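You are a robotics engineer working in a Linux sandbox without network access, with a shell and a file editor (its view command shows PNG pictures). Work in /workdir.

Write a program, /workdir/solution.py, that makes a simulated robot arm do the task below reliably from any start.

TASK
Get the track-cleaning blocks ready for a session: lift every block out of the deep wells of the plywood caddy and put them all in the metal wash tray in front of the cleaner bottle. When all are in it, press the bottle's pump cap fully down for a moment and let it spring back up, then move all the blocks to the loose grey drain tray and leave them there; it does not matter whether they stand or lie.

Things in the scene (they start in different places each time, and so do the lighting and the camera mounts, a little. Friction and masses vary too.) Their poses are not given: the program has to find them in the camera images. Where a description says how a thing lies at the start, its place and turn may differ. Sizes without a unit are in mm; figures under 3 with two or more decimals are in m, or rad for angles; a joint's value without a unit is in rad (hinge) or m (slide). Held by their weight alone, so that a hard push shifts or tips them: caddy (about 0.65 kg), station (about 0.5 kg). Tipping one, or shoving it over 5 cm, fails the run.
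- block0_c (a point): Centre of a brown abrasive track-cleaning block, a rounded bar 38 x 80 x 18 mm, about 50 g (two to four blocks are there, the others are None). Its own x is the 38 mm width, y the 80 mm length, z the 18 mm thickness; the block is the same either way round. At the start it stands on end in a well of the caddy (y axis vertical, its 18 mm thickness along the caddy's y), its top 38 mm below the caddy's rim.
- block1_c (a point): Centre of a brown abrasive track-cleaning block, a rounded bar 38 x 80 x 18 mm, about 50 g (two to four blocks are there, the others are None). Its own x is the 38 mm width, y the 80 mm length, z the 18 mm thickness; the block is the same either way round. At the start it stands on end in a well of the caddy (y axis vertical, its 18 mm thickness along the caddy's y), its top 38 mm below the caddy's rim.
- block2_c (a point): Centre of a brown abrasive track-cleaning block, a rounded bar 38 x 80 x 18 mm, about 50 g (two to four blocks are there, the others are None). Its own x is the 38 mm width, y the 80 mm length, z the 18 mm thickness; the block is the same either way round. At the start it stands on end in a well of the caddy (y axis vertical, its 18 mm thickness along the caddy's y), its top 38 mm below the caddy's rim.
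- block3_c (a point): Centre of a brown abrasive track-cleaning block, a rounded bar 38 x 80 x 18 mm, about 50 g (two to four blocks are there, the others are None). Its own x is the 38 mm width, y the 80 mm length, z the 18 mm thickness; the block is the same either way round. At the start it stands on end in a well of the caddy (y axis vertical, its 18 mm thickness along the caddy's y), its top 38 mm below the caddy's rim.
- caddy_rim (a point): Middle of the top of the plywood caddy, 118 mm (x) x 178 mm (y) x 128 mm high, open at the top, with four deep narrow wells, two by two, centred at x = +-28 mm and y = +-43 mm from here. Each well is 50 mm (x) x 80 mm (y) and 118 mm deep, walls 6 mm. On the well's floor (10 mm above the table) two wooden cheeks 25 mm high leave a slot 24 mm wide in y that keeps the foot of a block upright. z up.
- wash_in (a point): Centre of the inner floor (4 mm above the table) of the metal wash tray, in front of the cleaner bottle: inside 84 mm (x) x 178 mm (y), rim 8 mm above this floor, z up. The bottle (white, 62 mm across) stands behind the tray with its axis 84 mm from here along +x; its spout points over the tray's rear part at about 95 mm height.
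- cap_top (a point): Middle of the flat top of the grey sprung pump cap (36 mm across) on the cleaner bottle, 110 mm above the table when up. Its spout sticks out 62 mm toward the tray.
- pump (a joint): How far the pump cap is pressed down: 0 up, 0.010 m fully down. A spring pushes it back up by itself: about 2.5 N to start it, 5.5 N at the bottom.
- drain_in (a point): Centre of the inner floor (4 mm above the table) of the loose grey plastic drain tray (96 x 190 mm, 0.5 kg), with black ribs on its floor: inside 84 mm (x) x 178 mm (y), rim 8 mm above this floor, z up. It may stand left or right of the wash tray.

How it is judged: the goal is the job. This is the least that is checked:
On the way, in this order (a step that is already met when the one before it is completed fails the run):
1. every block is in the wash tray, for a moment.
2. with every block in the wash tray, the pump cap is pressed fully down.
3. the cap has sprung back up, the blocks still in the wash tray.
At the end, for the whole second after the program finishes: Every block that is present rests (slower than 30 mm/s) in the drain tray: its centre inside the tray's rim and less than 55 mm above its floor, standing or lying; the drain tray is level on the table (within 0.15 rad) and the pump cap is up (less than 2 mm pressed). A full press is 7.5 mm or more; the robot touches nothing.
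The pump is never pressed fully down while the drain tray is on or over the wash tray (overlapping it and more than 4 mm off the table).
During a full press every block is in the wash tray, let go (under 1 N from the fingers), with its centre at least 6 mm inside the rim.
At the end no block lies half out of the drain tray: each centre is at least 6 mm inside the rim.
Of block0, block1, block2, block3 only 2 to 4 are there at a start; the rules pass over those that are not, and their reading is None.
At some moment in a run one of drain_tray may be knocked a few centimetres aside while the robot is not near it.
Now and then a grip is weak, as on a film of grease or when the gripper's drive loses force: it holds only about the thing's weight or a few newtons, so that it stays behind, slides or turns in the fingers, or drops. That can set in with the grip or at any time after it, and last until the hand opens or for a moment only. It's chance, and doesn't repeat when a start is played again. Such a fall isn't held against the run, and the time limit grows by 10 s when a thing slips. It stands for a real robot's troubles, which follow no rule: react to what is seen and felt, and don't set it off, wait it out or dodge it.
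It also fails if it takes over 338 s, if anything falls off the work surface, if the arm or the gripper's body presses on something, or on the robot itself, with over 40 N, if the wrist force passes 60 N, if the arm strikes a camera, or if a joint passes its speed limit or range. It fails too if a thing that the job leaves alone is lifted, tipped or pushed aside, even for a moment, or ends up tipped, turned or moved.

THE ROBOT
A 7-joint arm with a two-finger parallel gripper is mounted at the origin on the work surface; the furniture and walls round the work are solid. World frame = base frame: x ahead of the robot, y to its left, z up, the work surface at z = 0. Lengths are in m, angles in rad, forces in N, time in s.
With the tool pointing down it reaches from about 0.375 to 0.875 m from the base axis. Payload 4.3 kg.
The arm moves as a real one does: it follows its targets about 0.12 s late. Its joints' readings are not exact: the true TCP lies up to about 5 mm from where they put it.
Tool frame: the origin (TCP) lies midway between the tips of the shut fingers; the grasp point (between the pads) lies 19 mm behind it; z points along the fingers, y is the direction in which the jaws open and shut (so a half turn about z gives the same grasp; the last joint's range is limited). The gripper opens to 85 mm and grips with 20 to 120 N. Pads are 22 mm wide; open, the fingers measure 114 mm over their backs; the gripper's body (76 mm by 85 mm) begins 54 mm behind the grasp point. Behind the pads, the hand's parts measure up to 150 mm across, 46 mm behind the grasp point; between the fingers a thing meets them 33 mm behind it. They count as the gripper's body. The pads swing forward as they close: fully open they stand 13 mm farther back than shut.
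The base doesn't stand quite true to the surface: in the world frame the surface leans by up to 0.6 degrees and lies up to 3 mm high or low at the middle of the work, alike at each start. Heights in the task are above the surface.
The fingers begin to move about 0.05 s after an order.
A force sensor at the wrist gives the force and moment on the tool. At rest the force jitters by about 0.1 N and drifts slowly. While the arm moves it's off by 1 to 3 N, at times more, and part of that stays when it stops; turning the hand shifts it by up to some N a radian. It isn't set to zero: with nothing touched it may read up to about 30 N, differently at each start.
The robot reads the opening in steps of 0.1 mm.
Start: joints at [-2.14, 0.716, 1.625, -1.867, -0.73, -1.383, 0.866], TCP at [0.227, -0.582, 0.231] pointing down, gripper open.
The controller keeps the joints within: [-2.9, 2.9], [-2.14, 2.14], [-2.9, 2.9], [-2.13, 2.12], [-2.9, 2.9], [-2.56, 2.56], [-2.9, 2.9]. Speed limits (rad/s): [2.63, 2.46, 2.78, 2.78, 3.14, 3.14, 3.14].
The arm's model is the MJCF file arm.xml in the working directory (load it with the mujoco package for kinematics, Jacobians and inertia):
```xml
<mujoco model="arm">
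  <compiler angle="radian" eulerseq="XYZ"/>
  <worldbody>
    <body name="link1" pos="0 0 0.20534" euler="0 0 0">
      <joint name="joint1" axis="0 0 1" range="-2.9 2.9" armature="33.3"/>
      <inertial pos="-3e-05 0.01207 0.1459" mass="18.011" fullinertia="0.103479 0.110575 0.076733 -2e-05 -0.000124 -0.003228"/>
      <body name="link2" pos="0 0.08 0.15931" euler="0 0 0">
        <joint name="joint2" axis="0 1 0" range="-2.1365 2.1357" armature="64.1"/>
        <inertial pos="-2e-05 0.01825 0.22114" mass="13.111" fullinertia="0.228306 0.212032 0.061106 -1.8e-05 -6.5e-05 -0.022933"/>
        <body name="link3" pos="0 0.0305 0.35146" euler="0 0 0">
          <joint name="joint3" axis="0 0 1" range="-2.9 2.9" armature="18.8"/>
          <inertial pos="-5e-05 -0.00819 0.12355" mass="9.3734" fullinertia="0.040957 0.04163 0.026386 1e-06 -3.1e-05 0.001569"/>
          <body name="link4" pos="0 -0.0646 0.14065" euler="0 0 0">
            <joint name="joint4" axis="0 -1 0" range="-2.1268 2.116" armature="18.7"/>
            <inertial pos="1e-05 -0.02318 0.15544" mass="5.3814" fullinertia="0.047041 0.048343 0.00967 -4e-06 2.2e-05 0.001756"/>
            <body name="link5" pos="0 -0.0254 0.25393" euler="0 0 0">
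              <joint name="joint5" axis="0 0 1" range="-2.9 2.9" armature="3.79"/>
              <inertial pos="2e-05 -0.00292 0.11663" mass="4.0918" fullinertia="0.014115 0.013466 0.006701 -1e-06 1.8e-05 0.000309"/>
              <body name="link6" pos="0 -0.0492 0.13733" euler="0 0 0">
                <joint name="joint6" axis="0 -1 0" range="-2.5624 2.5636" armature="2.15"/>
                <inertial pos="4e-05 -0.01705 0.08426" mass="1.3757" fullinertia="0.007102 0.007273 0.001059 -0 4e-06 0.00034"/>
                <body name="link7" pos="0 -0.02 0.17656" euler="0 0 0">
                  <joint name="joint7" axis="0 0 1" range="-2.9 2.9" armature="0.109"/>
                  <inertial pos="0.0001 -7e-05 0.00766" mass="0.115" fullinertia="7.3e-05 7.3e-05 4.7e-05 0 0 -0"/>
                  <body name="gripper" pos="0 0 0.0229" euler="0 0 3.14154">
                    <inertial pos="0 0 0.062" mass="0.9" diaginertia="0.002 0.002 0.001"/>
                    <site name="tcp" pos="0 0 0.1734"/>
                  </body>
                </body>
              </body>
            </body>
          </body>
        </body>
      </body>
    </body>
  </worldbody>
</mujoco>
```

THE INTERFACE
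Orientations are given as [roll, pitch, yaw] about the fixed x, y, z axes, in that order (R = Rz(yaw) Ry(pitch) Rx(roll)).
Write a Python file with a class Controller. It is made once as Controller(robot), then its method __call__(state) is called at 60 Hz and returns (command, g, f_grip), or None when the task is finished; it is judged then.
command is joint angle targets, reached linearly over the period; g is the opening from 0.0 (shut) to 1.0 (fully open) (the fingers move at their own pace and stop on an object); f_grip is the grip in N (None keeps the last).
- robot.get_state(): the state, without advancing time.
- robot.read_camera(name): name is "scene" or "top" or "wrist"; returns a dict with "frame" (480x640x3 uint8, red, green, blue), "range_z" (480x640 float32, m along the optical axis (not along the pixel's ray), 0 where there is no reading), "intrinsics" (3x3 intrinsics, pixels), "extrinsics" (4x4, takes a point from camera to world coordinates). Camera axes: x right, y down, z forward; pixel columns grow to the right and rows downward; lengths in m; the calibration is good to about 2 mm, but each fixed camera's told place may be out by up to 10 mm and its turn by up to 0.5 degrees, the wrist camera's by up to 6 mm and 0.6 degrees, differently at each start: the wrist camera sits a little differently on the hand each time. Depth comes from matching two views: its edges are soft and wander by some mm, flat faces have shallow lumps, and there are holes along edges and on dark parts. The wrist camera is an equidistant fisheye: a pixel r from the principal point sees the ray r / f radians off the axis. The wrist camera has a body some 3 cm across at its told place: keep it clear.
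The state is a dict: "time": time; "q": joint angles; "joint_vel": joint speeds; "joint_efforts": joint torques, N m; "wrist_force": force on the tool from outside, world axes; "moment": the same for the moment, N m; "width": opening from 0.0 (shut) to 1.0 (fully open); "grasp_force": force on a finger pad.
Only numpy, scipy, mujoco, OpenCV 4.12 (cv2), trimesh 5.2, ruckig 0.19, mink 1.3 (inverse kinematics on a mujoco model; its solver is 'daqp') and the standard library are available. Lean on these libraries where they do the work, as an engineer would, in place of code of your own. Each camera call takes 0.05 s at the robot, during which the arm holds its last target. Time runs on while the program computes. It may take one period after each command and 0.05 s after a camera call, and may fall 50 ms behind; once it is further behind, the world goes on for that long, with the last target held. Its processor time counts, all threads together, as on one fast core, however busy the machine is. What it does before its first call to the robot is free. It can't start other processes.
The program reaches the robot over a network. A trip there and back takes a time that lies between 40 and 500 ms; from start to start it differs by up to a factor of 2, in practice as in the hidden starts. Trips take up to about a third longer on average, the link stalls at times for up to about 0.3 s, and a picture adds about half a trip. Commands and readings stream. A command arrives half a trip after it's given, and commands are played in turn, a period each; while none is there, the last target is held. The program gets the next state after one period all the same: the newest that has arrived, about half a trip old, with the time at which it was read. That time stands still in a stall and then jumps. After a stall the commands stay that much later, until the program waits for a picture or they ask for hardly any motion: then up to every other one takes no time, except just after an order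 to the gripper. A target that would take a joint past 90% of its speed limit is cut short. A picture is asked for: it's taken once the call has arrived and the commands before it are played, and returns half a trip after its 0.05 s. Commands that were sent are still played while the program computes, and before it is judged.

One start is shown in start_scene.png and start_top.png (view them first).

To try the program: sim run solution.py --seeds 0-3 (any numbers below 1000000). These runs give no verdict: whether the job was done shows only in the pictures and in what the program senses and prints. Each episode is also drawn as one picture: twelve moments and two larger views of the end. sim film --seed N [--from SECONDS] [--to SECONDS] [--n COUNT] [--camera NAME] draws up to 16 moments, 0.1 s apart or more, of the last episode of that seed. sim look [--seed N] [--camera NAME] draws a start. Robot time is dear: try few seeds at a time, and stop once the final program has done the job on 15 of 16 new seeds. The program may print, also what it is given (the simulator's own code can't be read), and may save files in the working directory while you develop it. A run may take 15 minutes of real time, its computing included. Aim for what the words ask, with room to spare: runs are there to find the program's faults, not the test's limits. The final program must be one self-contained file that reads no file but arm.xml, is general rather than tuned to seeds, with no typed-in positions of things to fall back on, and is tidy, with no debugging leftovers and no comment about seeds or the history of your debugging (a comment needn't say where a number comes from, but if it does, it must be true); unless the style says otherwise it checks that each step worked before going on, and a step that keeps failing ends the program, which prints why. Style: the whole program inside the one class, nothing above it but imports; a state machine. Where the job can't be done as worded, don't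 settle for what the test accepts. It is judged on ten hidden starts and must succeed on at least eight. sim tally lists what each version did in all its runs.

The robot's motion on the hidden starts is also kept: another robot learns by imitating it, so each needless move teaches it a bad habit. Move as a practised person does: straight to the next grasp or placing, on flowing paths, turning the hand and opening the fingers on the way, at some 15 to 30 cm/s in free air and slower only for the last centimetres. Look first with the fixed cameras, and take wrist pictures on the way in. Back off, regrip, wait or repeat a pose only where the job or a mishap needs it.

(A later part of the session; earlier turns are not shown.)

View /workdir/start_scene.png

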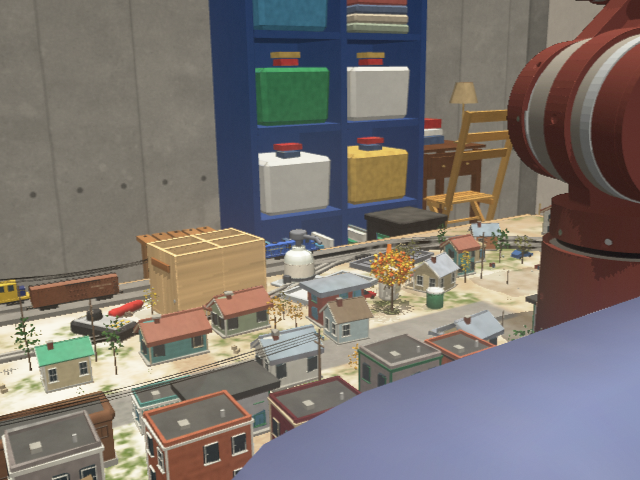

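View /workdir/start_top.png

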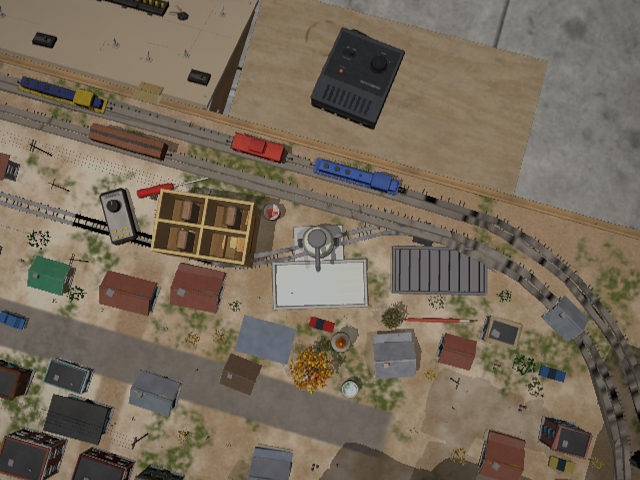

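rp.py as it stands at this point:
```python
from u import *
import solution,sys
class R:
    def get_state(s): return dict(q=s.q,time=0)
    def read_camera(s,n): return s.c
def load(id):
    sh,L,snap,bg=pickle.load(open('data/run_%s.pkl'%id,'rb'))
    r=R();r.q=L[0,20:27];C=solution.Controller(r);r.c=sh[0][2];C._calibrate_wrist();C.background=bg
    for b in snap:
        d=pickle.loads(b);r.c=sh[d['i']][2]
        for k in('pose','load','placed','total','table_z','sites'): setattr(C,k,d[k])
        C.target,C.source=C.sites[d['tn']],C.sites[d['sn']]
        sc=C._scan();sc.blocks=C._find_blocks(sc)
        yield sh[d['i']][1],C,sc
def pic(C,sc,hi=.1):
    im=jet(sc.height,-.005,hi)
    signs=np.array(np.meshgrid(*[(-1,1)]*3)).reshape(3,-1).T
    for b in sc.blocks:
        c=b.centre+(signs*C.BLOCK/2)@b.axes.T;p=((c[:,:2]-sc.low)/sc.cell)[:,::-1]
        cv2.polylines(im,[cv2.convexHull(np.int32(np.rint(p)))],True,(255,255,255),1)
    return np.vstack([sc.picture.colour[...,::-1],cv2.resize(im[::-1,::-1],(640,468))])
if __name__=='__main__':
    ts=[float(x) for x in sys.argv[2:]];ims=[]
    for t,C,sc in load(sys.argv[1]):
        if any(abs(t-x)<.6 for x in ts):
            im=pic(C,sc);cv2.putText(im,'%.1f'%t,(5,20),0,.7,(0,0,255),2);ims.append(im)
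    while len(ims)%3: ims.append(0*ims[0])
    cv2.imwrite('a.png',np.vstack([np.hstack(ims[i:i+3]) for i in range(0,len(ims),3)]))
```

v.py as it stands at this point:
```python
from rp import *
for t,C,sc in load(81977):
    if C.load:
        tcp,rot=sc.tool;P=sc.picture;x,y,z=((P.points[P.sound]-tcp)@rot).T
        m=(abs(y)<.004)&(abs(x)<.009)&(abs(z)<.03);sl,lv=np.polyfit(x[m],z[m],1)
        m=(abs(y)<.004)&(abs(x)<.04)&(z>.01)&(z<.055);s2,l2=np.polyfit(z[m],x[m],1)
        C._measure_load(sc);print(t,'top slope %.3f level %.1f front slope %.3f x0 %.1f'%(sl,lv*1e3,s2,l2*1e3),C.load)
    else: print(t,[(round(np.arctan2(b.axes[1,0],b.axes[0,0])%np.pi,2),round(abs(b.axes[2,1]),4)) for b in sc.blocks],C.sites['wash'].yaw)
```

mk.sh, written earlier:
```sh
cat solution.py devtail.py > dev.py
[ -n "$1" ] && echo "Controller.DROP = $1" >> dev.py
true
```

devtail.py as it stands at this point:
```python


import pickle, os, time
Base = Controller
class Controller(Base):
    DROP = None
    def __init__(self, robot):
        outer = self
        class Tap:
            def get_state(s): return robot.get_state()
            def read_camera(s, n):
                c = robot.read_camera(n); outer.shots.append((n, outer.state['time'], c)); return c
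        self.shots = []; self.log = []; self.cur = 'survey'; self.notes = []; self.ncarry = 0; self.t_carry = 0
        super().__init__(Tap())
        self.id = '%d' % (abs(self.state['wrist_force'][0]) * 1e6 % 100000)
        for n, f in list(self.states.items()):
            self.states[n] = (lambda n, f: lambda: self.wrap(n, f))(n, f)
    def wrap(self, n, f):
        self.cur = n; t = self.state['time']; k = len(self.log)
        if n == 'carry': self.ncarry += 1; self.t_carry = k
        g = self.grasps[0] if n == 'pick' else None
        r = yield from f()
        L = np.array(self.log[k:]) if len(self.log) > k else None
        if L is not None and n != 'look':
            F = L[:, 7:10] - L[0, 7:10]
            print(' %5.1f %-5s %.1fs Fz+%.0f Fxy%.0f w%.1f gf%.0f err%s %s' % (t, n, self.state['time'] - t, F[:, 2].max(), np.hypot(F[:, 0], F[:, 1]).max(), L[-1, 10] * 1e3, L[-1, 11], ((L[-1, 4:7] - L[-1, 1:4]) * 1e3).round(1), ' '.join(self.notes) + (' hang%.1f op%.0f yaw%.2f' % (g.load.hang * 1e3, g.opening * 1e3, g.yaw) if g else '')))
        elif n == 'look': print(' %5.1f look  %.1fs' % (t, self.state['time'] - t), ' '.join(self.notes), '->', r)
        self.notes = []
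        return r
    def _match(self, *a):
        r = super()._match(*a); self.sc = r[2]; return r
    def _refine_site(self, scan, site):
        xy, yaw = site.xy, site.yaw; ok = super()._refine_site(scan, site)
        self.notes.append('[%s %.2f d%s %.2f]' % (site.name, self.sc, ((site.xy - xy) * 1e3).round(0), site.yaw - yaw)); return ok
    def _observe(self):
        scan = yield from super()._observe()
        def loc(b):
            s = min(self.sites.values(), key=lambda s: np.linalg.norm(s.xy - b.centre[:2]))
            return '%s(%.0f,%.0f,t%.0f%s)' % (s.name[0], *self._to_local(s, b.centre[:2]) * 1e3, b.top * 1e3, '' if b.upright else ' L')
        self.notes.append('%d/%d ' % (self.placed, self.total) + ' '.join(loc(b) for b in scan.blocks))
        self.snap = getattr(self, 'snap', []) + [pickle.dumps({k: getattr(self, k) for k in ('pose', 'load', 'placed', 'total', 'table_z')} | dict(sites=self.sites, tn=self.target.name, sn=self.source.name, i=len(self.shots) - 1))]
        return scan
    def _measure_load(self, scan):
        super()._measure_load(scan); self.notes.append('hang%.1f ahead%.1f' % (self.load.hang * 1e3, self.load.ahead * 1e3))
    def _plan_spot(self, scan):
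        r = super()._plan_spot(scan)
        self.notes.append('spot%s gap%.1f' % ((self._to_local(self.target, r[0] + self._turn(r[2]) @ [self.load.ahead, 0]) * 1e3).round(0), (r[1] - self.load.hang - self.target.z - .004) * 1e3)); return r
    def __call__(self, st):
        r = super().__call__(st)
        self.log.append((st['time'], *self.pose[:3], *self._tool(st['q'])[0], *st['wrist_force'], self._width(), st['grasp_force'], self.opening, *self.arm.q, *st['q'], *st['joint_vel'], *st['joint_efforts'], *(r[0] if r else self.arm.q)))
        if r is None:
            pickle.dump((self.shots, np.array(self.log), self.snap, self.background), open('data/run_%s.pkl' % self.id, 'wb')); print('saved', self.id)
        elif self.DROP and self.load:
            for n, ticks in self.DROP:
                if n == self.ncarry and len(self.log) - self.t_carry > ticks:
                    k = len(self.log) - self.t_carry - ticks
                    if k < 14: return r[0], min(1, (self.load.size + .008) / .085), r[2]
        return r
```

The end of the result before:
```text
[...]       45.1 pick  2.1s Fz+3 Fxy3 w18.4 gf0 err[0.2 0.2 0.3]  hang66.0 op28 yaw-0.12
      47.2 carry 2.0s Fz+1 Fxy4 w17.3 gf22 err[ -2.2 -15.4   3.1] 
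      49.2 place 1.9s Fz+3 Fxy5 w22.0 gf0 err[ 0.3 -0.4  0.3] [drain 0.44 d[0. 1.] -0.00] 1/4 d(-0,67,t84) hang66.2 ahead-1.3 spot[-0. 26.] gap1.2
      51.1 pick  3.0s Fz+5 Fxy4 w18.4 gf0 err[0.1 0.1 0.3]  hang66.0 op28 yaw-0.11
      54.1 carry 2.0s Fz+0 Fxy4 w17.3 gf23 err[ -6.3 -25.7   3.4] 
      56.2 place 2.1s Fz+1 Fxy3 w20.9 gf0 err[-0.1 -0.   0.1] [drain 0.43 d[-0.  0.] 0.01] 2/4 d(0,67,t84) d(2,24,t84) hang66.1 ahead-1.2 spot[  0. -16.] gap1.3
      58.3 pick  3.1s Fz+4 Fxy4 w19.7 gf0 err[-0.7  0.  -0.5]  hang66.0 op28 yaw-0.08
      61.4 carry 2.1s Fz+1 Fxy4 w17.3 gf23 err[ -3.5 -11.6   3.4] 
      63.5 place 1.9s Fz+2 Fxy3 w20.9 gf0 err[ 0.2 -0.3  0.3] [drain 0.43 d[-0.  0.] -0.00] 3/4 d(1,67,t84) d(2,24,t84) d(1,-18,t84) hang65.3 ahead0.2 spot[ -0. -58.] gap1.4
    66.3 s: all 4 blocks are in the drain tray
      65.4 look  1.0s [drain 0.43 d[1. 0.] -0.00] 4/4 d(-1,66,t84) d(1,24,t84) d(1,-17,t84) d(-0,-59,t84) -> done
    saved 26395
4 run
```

```bash
cd /workdir; sim film --seed 5 --from 41 --to 50.2 --n 12 --camera wrist
```

```text
picture: /workdir/pics/part_1_5.png
```

View /workdir/pics/part_1_5.png

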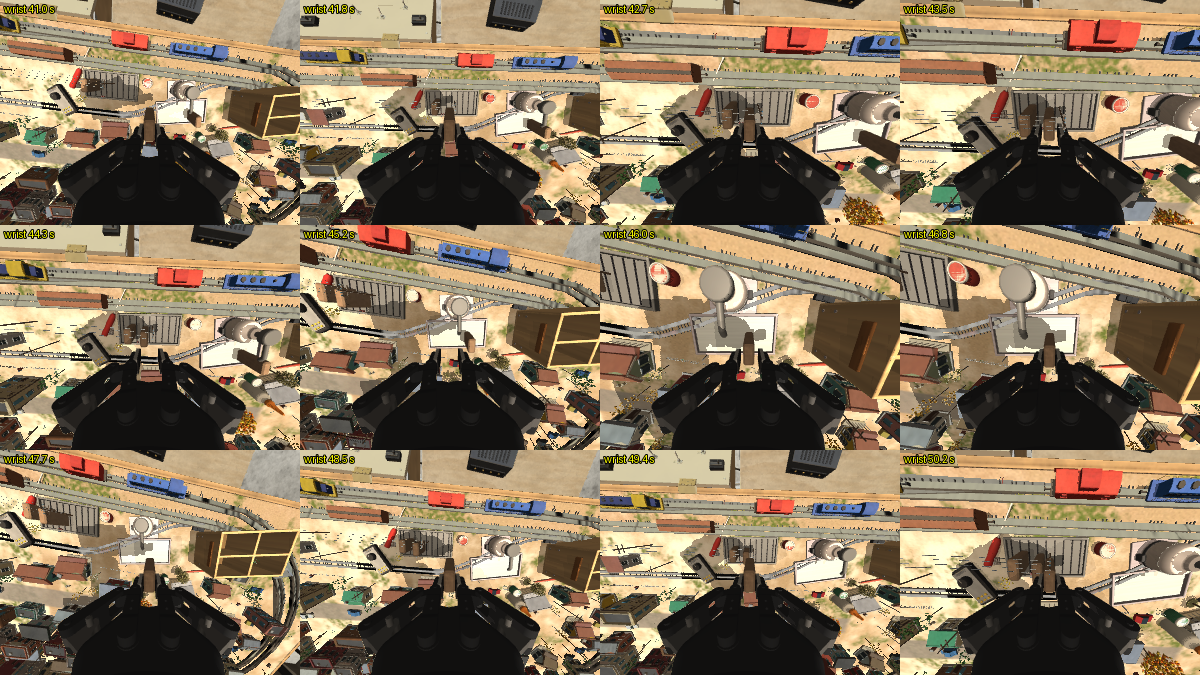

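```bash
cd /workdir; python - <<'E'
s=open('devtail.py').read()
s=s.replace("c = robot.read_camera(n); outer.shots.append((n, outer.state['time'], c)); return c","c = robot.read_camera(n); outer.shots.append(0); outer.dump('shot', (n, outer.state['time'], c)); return c")
s=s.replace("        super().__init__(Tap())\n        self.id = '%d' % (abs(self.state['wrist_force'][0]) * 1e6 % 100000)\n","        super().__init__(Tap())\n        self.id = '%d' % (abs(self.state['wrist_force'][0]) * 1e6 % 100000); print('id', self.id)\n        self.file = open('data/run_%s.pkl' % self.id, 'wb'); self.dump('q', self.state['q'])\n")
s=s.replace("    def wrap(","    def dump(self, k, v): pickle.dump((k, v), self.file); self.file.flush()\n    def wrap(")
a=s.index("        self.snap =");b=s.index("        return scan")
s=s[:a]+s[b:]
s=s.replace("        scan = yield from super()._observe()\n","        scan = yield from super()._observe()\n        self.dump('snap', {k: getattr(self, k, None) for k in ('pose', 'load', 'placed', 'total', 'table_z', 'sites', 'set_down')} | dict(tn=self.target.name, sn=self.source.name, bg=self.background if len(self.shots) < 4 else None))\n")
s=s.replace("pickle.dump((self.shots, np.array(self.log), self.snap, self.background), open('data/run_%s.pkl' % self.id, 'wb')); print('saved', self.id)","pass")
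s=s.replace("        if r is None:\n            pass\n        elif self.DROP","        if r is None or len(self.log) % 10 == 0: self.dump('log', np.array(self.log[getattr(self, 'nl', 0):])); self.nl = len(self.log)\n        if r and self.DROP")
open('devtail.py','w').write(s)
s=open('rp.py').read()
a=s.index("def load");b=s.index("def pic")
s=s[:a]+'''def recs(id):
    f=open('data/run_%s.pkl'%id,'rb')
    while True:
        try: yield pickle.load(f)
        except Exception: return
def log(id): return np.vstack([v for k,v in recs(id) if k=='log' and len(v)])
def load(id):
    r=R();C=None;bg=None
    for k,v in recs(id):
        if k=='q': r.q=v;C=solution.Controller(r)
        if k=='shot':
            r.c=v[2];t=v[1]
            if C.tool_in_camera is None: C._calibrate_wrist()
        if k=='snap':
            d=v
            if d['bg'] is not None: C.background=d['bg']
            for k in('pose','load','placed','total','table_z','sites'): setattr(C,k,d[k])
            C.set_down=d['set_down'] or []
            C.target,C.source=C.sites[d['tn']],C.sites[d['sn']]
            sc=C._scan();sc.blocks=C._find_blocks(sc);sc.raw=r.c
            yield t,C,sc
'''+s[b:]
open('rp.py','w').write(s)
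E
rm data/run_*; sh mk.sh; sim run dev.py --seeds 5 | tail -22
```

```text
      23.5 press 2.3s Fz+7 Fxy4 w-0.0 gf3 err[ 0.1 -0.2  0.8] 
      25.9 look  1.2s [wash 0.52 d[-1.  3.] -0.04] 0/3 w(-10,-32,t84) w(-9,10,t84) w(-9,51,t84) -> pick
      27.0 pick  1.8s Fz+3 Fxy2 w19.7 gf0 err[ 0.1 -0.2  0.3]  hang66.0 op28 yaw-0.06
      28.8 carry 2.1s Fz+0 Fxy4 w17.3 gf21 err[ -1.7 -11.1   2.7] 
      30.9 place 2.1s Fz+3 Fxy4 w22.1 gf0 err[0.1 0.4 0.3] [drain 0.71 d[ 50. -17.] 0.04] 0/3  hang66.5 ahead-1.2 spot[-0. 51.] gap1.0
      32.9 pick  3.2s Fz+2 Fxy3 w18.4 gf0 err[ 0.5 -0.   0.4]  hang66.0 op28 yaw-0.06
      36.2 carry 2.1s Fz+5 Fxy3 w17.3 gf22 err[-28.7 -46.9   2.8] 
      38.2 place 2.1s Fz+1 Fxy3 w22.0 gf0 err[ 0.1 -0.3  0.2] [drain 0.61 d[0. 1.] 0.00] 1/3 d(-6,51,t84) hang66.6 ahead-0.8 spot[-0.  9.] gap1.2
      40.4 pick  3.1s Fz+3 Fxy3 w18.4 gf0 err[0.4 0.1 0.4]  hang66.0 op28 yaw-0.08
      43.5 carry 2.0s Fz+1 Fxy4 w17.3 gf22 err[ -3.7 -11.4   2.6] 
      45.5 place 1.9s Fz+2 Fxy3 w22.0 gf0 err[-0.2  0.7  0.3] [drain 0.55 d[0. 0.] -0.00] 1/3 d(1,50,t85) hang66.4 ahead-0.8 spot[ -6. -31.] gap1.5
      47.5 look  1.6s [wash 0.66 d[ 0. -0.] -0.00] 2/3 d(-6,-31,t84) d(-3,6,t85) d(5,48,t84) -> look
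      49.1 look  1.4s [drain 0.58 d[ 0. -0.] 0.00] 2/3 d(-7,-30,t84) d(-5,49,t85) -> look
      50.5 look  1.1s [wash 0.64 d[-1. -0.] 0.00] 2/3 d(-7,-31,t84) d(-3,8,t85) d(1,50,t85) -> look
      51.5 look  1.0s [wash 0.66 d[1. 1.] 0.00] 2/3 d(-6,-30,t84) d(-3,8,t85) -> look
      52.6 look  1.0s [wash 0.66 d[1. 1.] -0.00] 2/3  -> look
      53.5 look  1.5s [wash 0.43 d[-1. -0.] -0.00] 2/3 d(-5,-31,t84) -> look
      55.0 look  1.3s [drain 0.52 d[-0.  1.] -0.00] 1/3 d(1,50,t85) -> look
    57.5 s: all 3 blocks are in the drain tray
      56.3 look  1.2s [drain 0.58 d[-1. -2.] -0.00] 3/3 d(-6,-29,t84) d(-1,6,t87) d(1,53,t84) -> done
seed 5 drawn, picture: /workdir/pics/film_23_5.png
1 run
```

```bash
cd /workdir; ls data | grep run; cat > v.py <<'E'
from rp import *
id=glob.glob('data/run_*')[0][9:-4];ims=[]
for t,C,sc in load(id):
    if 45<t<46 or 50<t<50.6 or t>57:
        z=sc.raw['range_z'];P=sc.picture.points[...,2];a=jet(P,0,.12);a[z==0]=0
        sl=np.s_[130:330,200:440];f=lambda x:cv2.resize(x[sl],None,fx=2.6,fy=2.6,interpolation=0)
        c=np.int32((C.target.xy-sc.low)*1000);h=jet(sc.height,0,.12)[c[0]-100:c[0]+100,c[1]-120:c[1]+120][::-1,::-1]
        ims.append(np.hstack([f(sc.raw['frame'][...,::-1]),f(a),cv2.resize(h,None,fx=2.6,fy=2.6,interpolation=0)]))
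cv2.imwrite('a.png',np.vstack(ims))
E
python v.py
```

View /workdir/a.png

```text
run_14106.pkl
```

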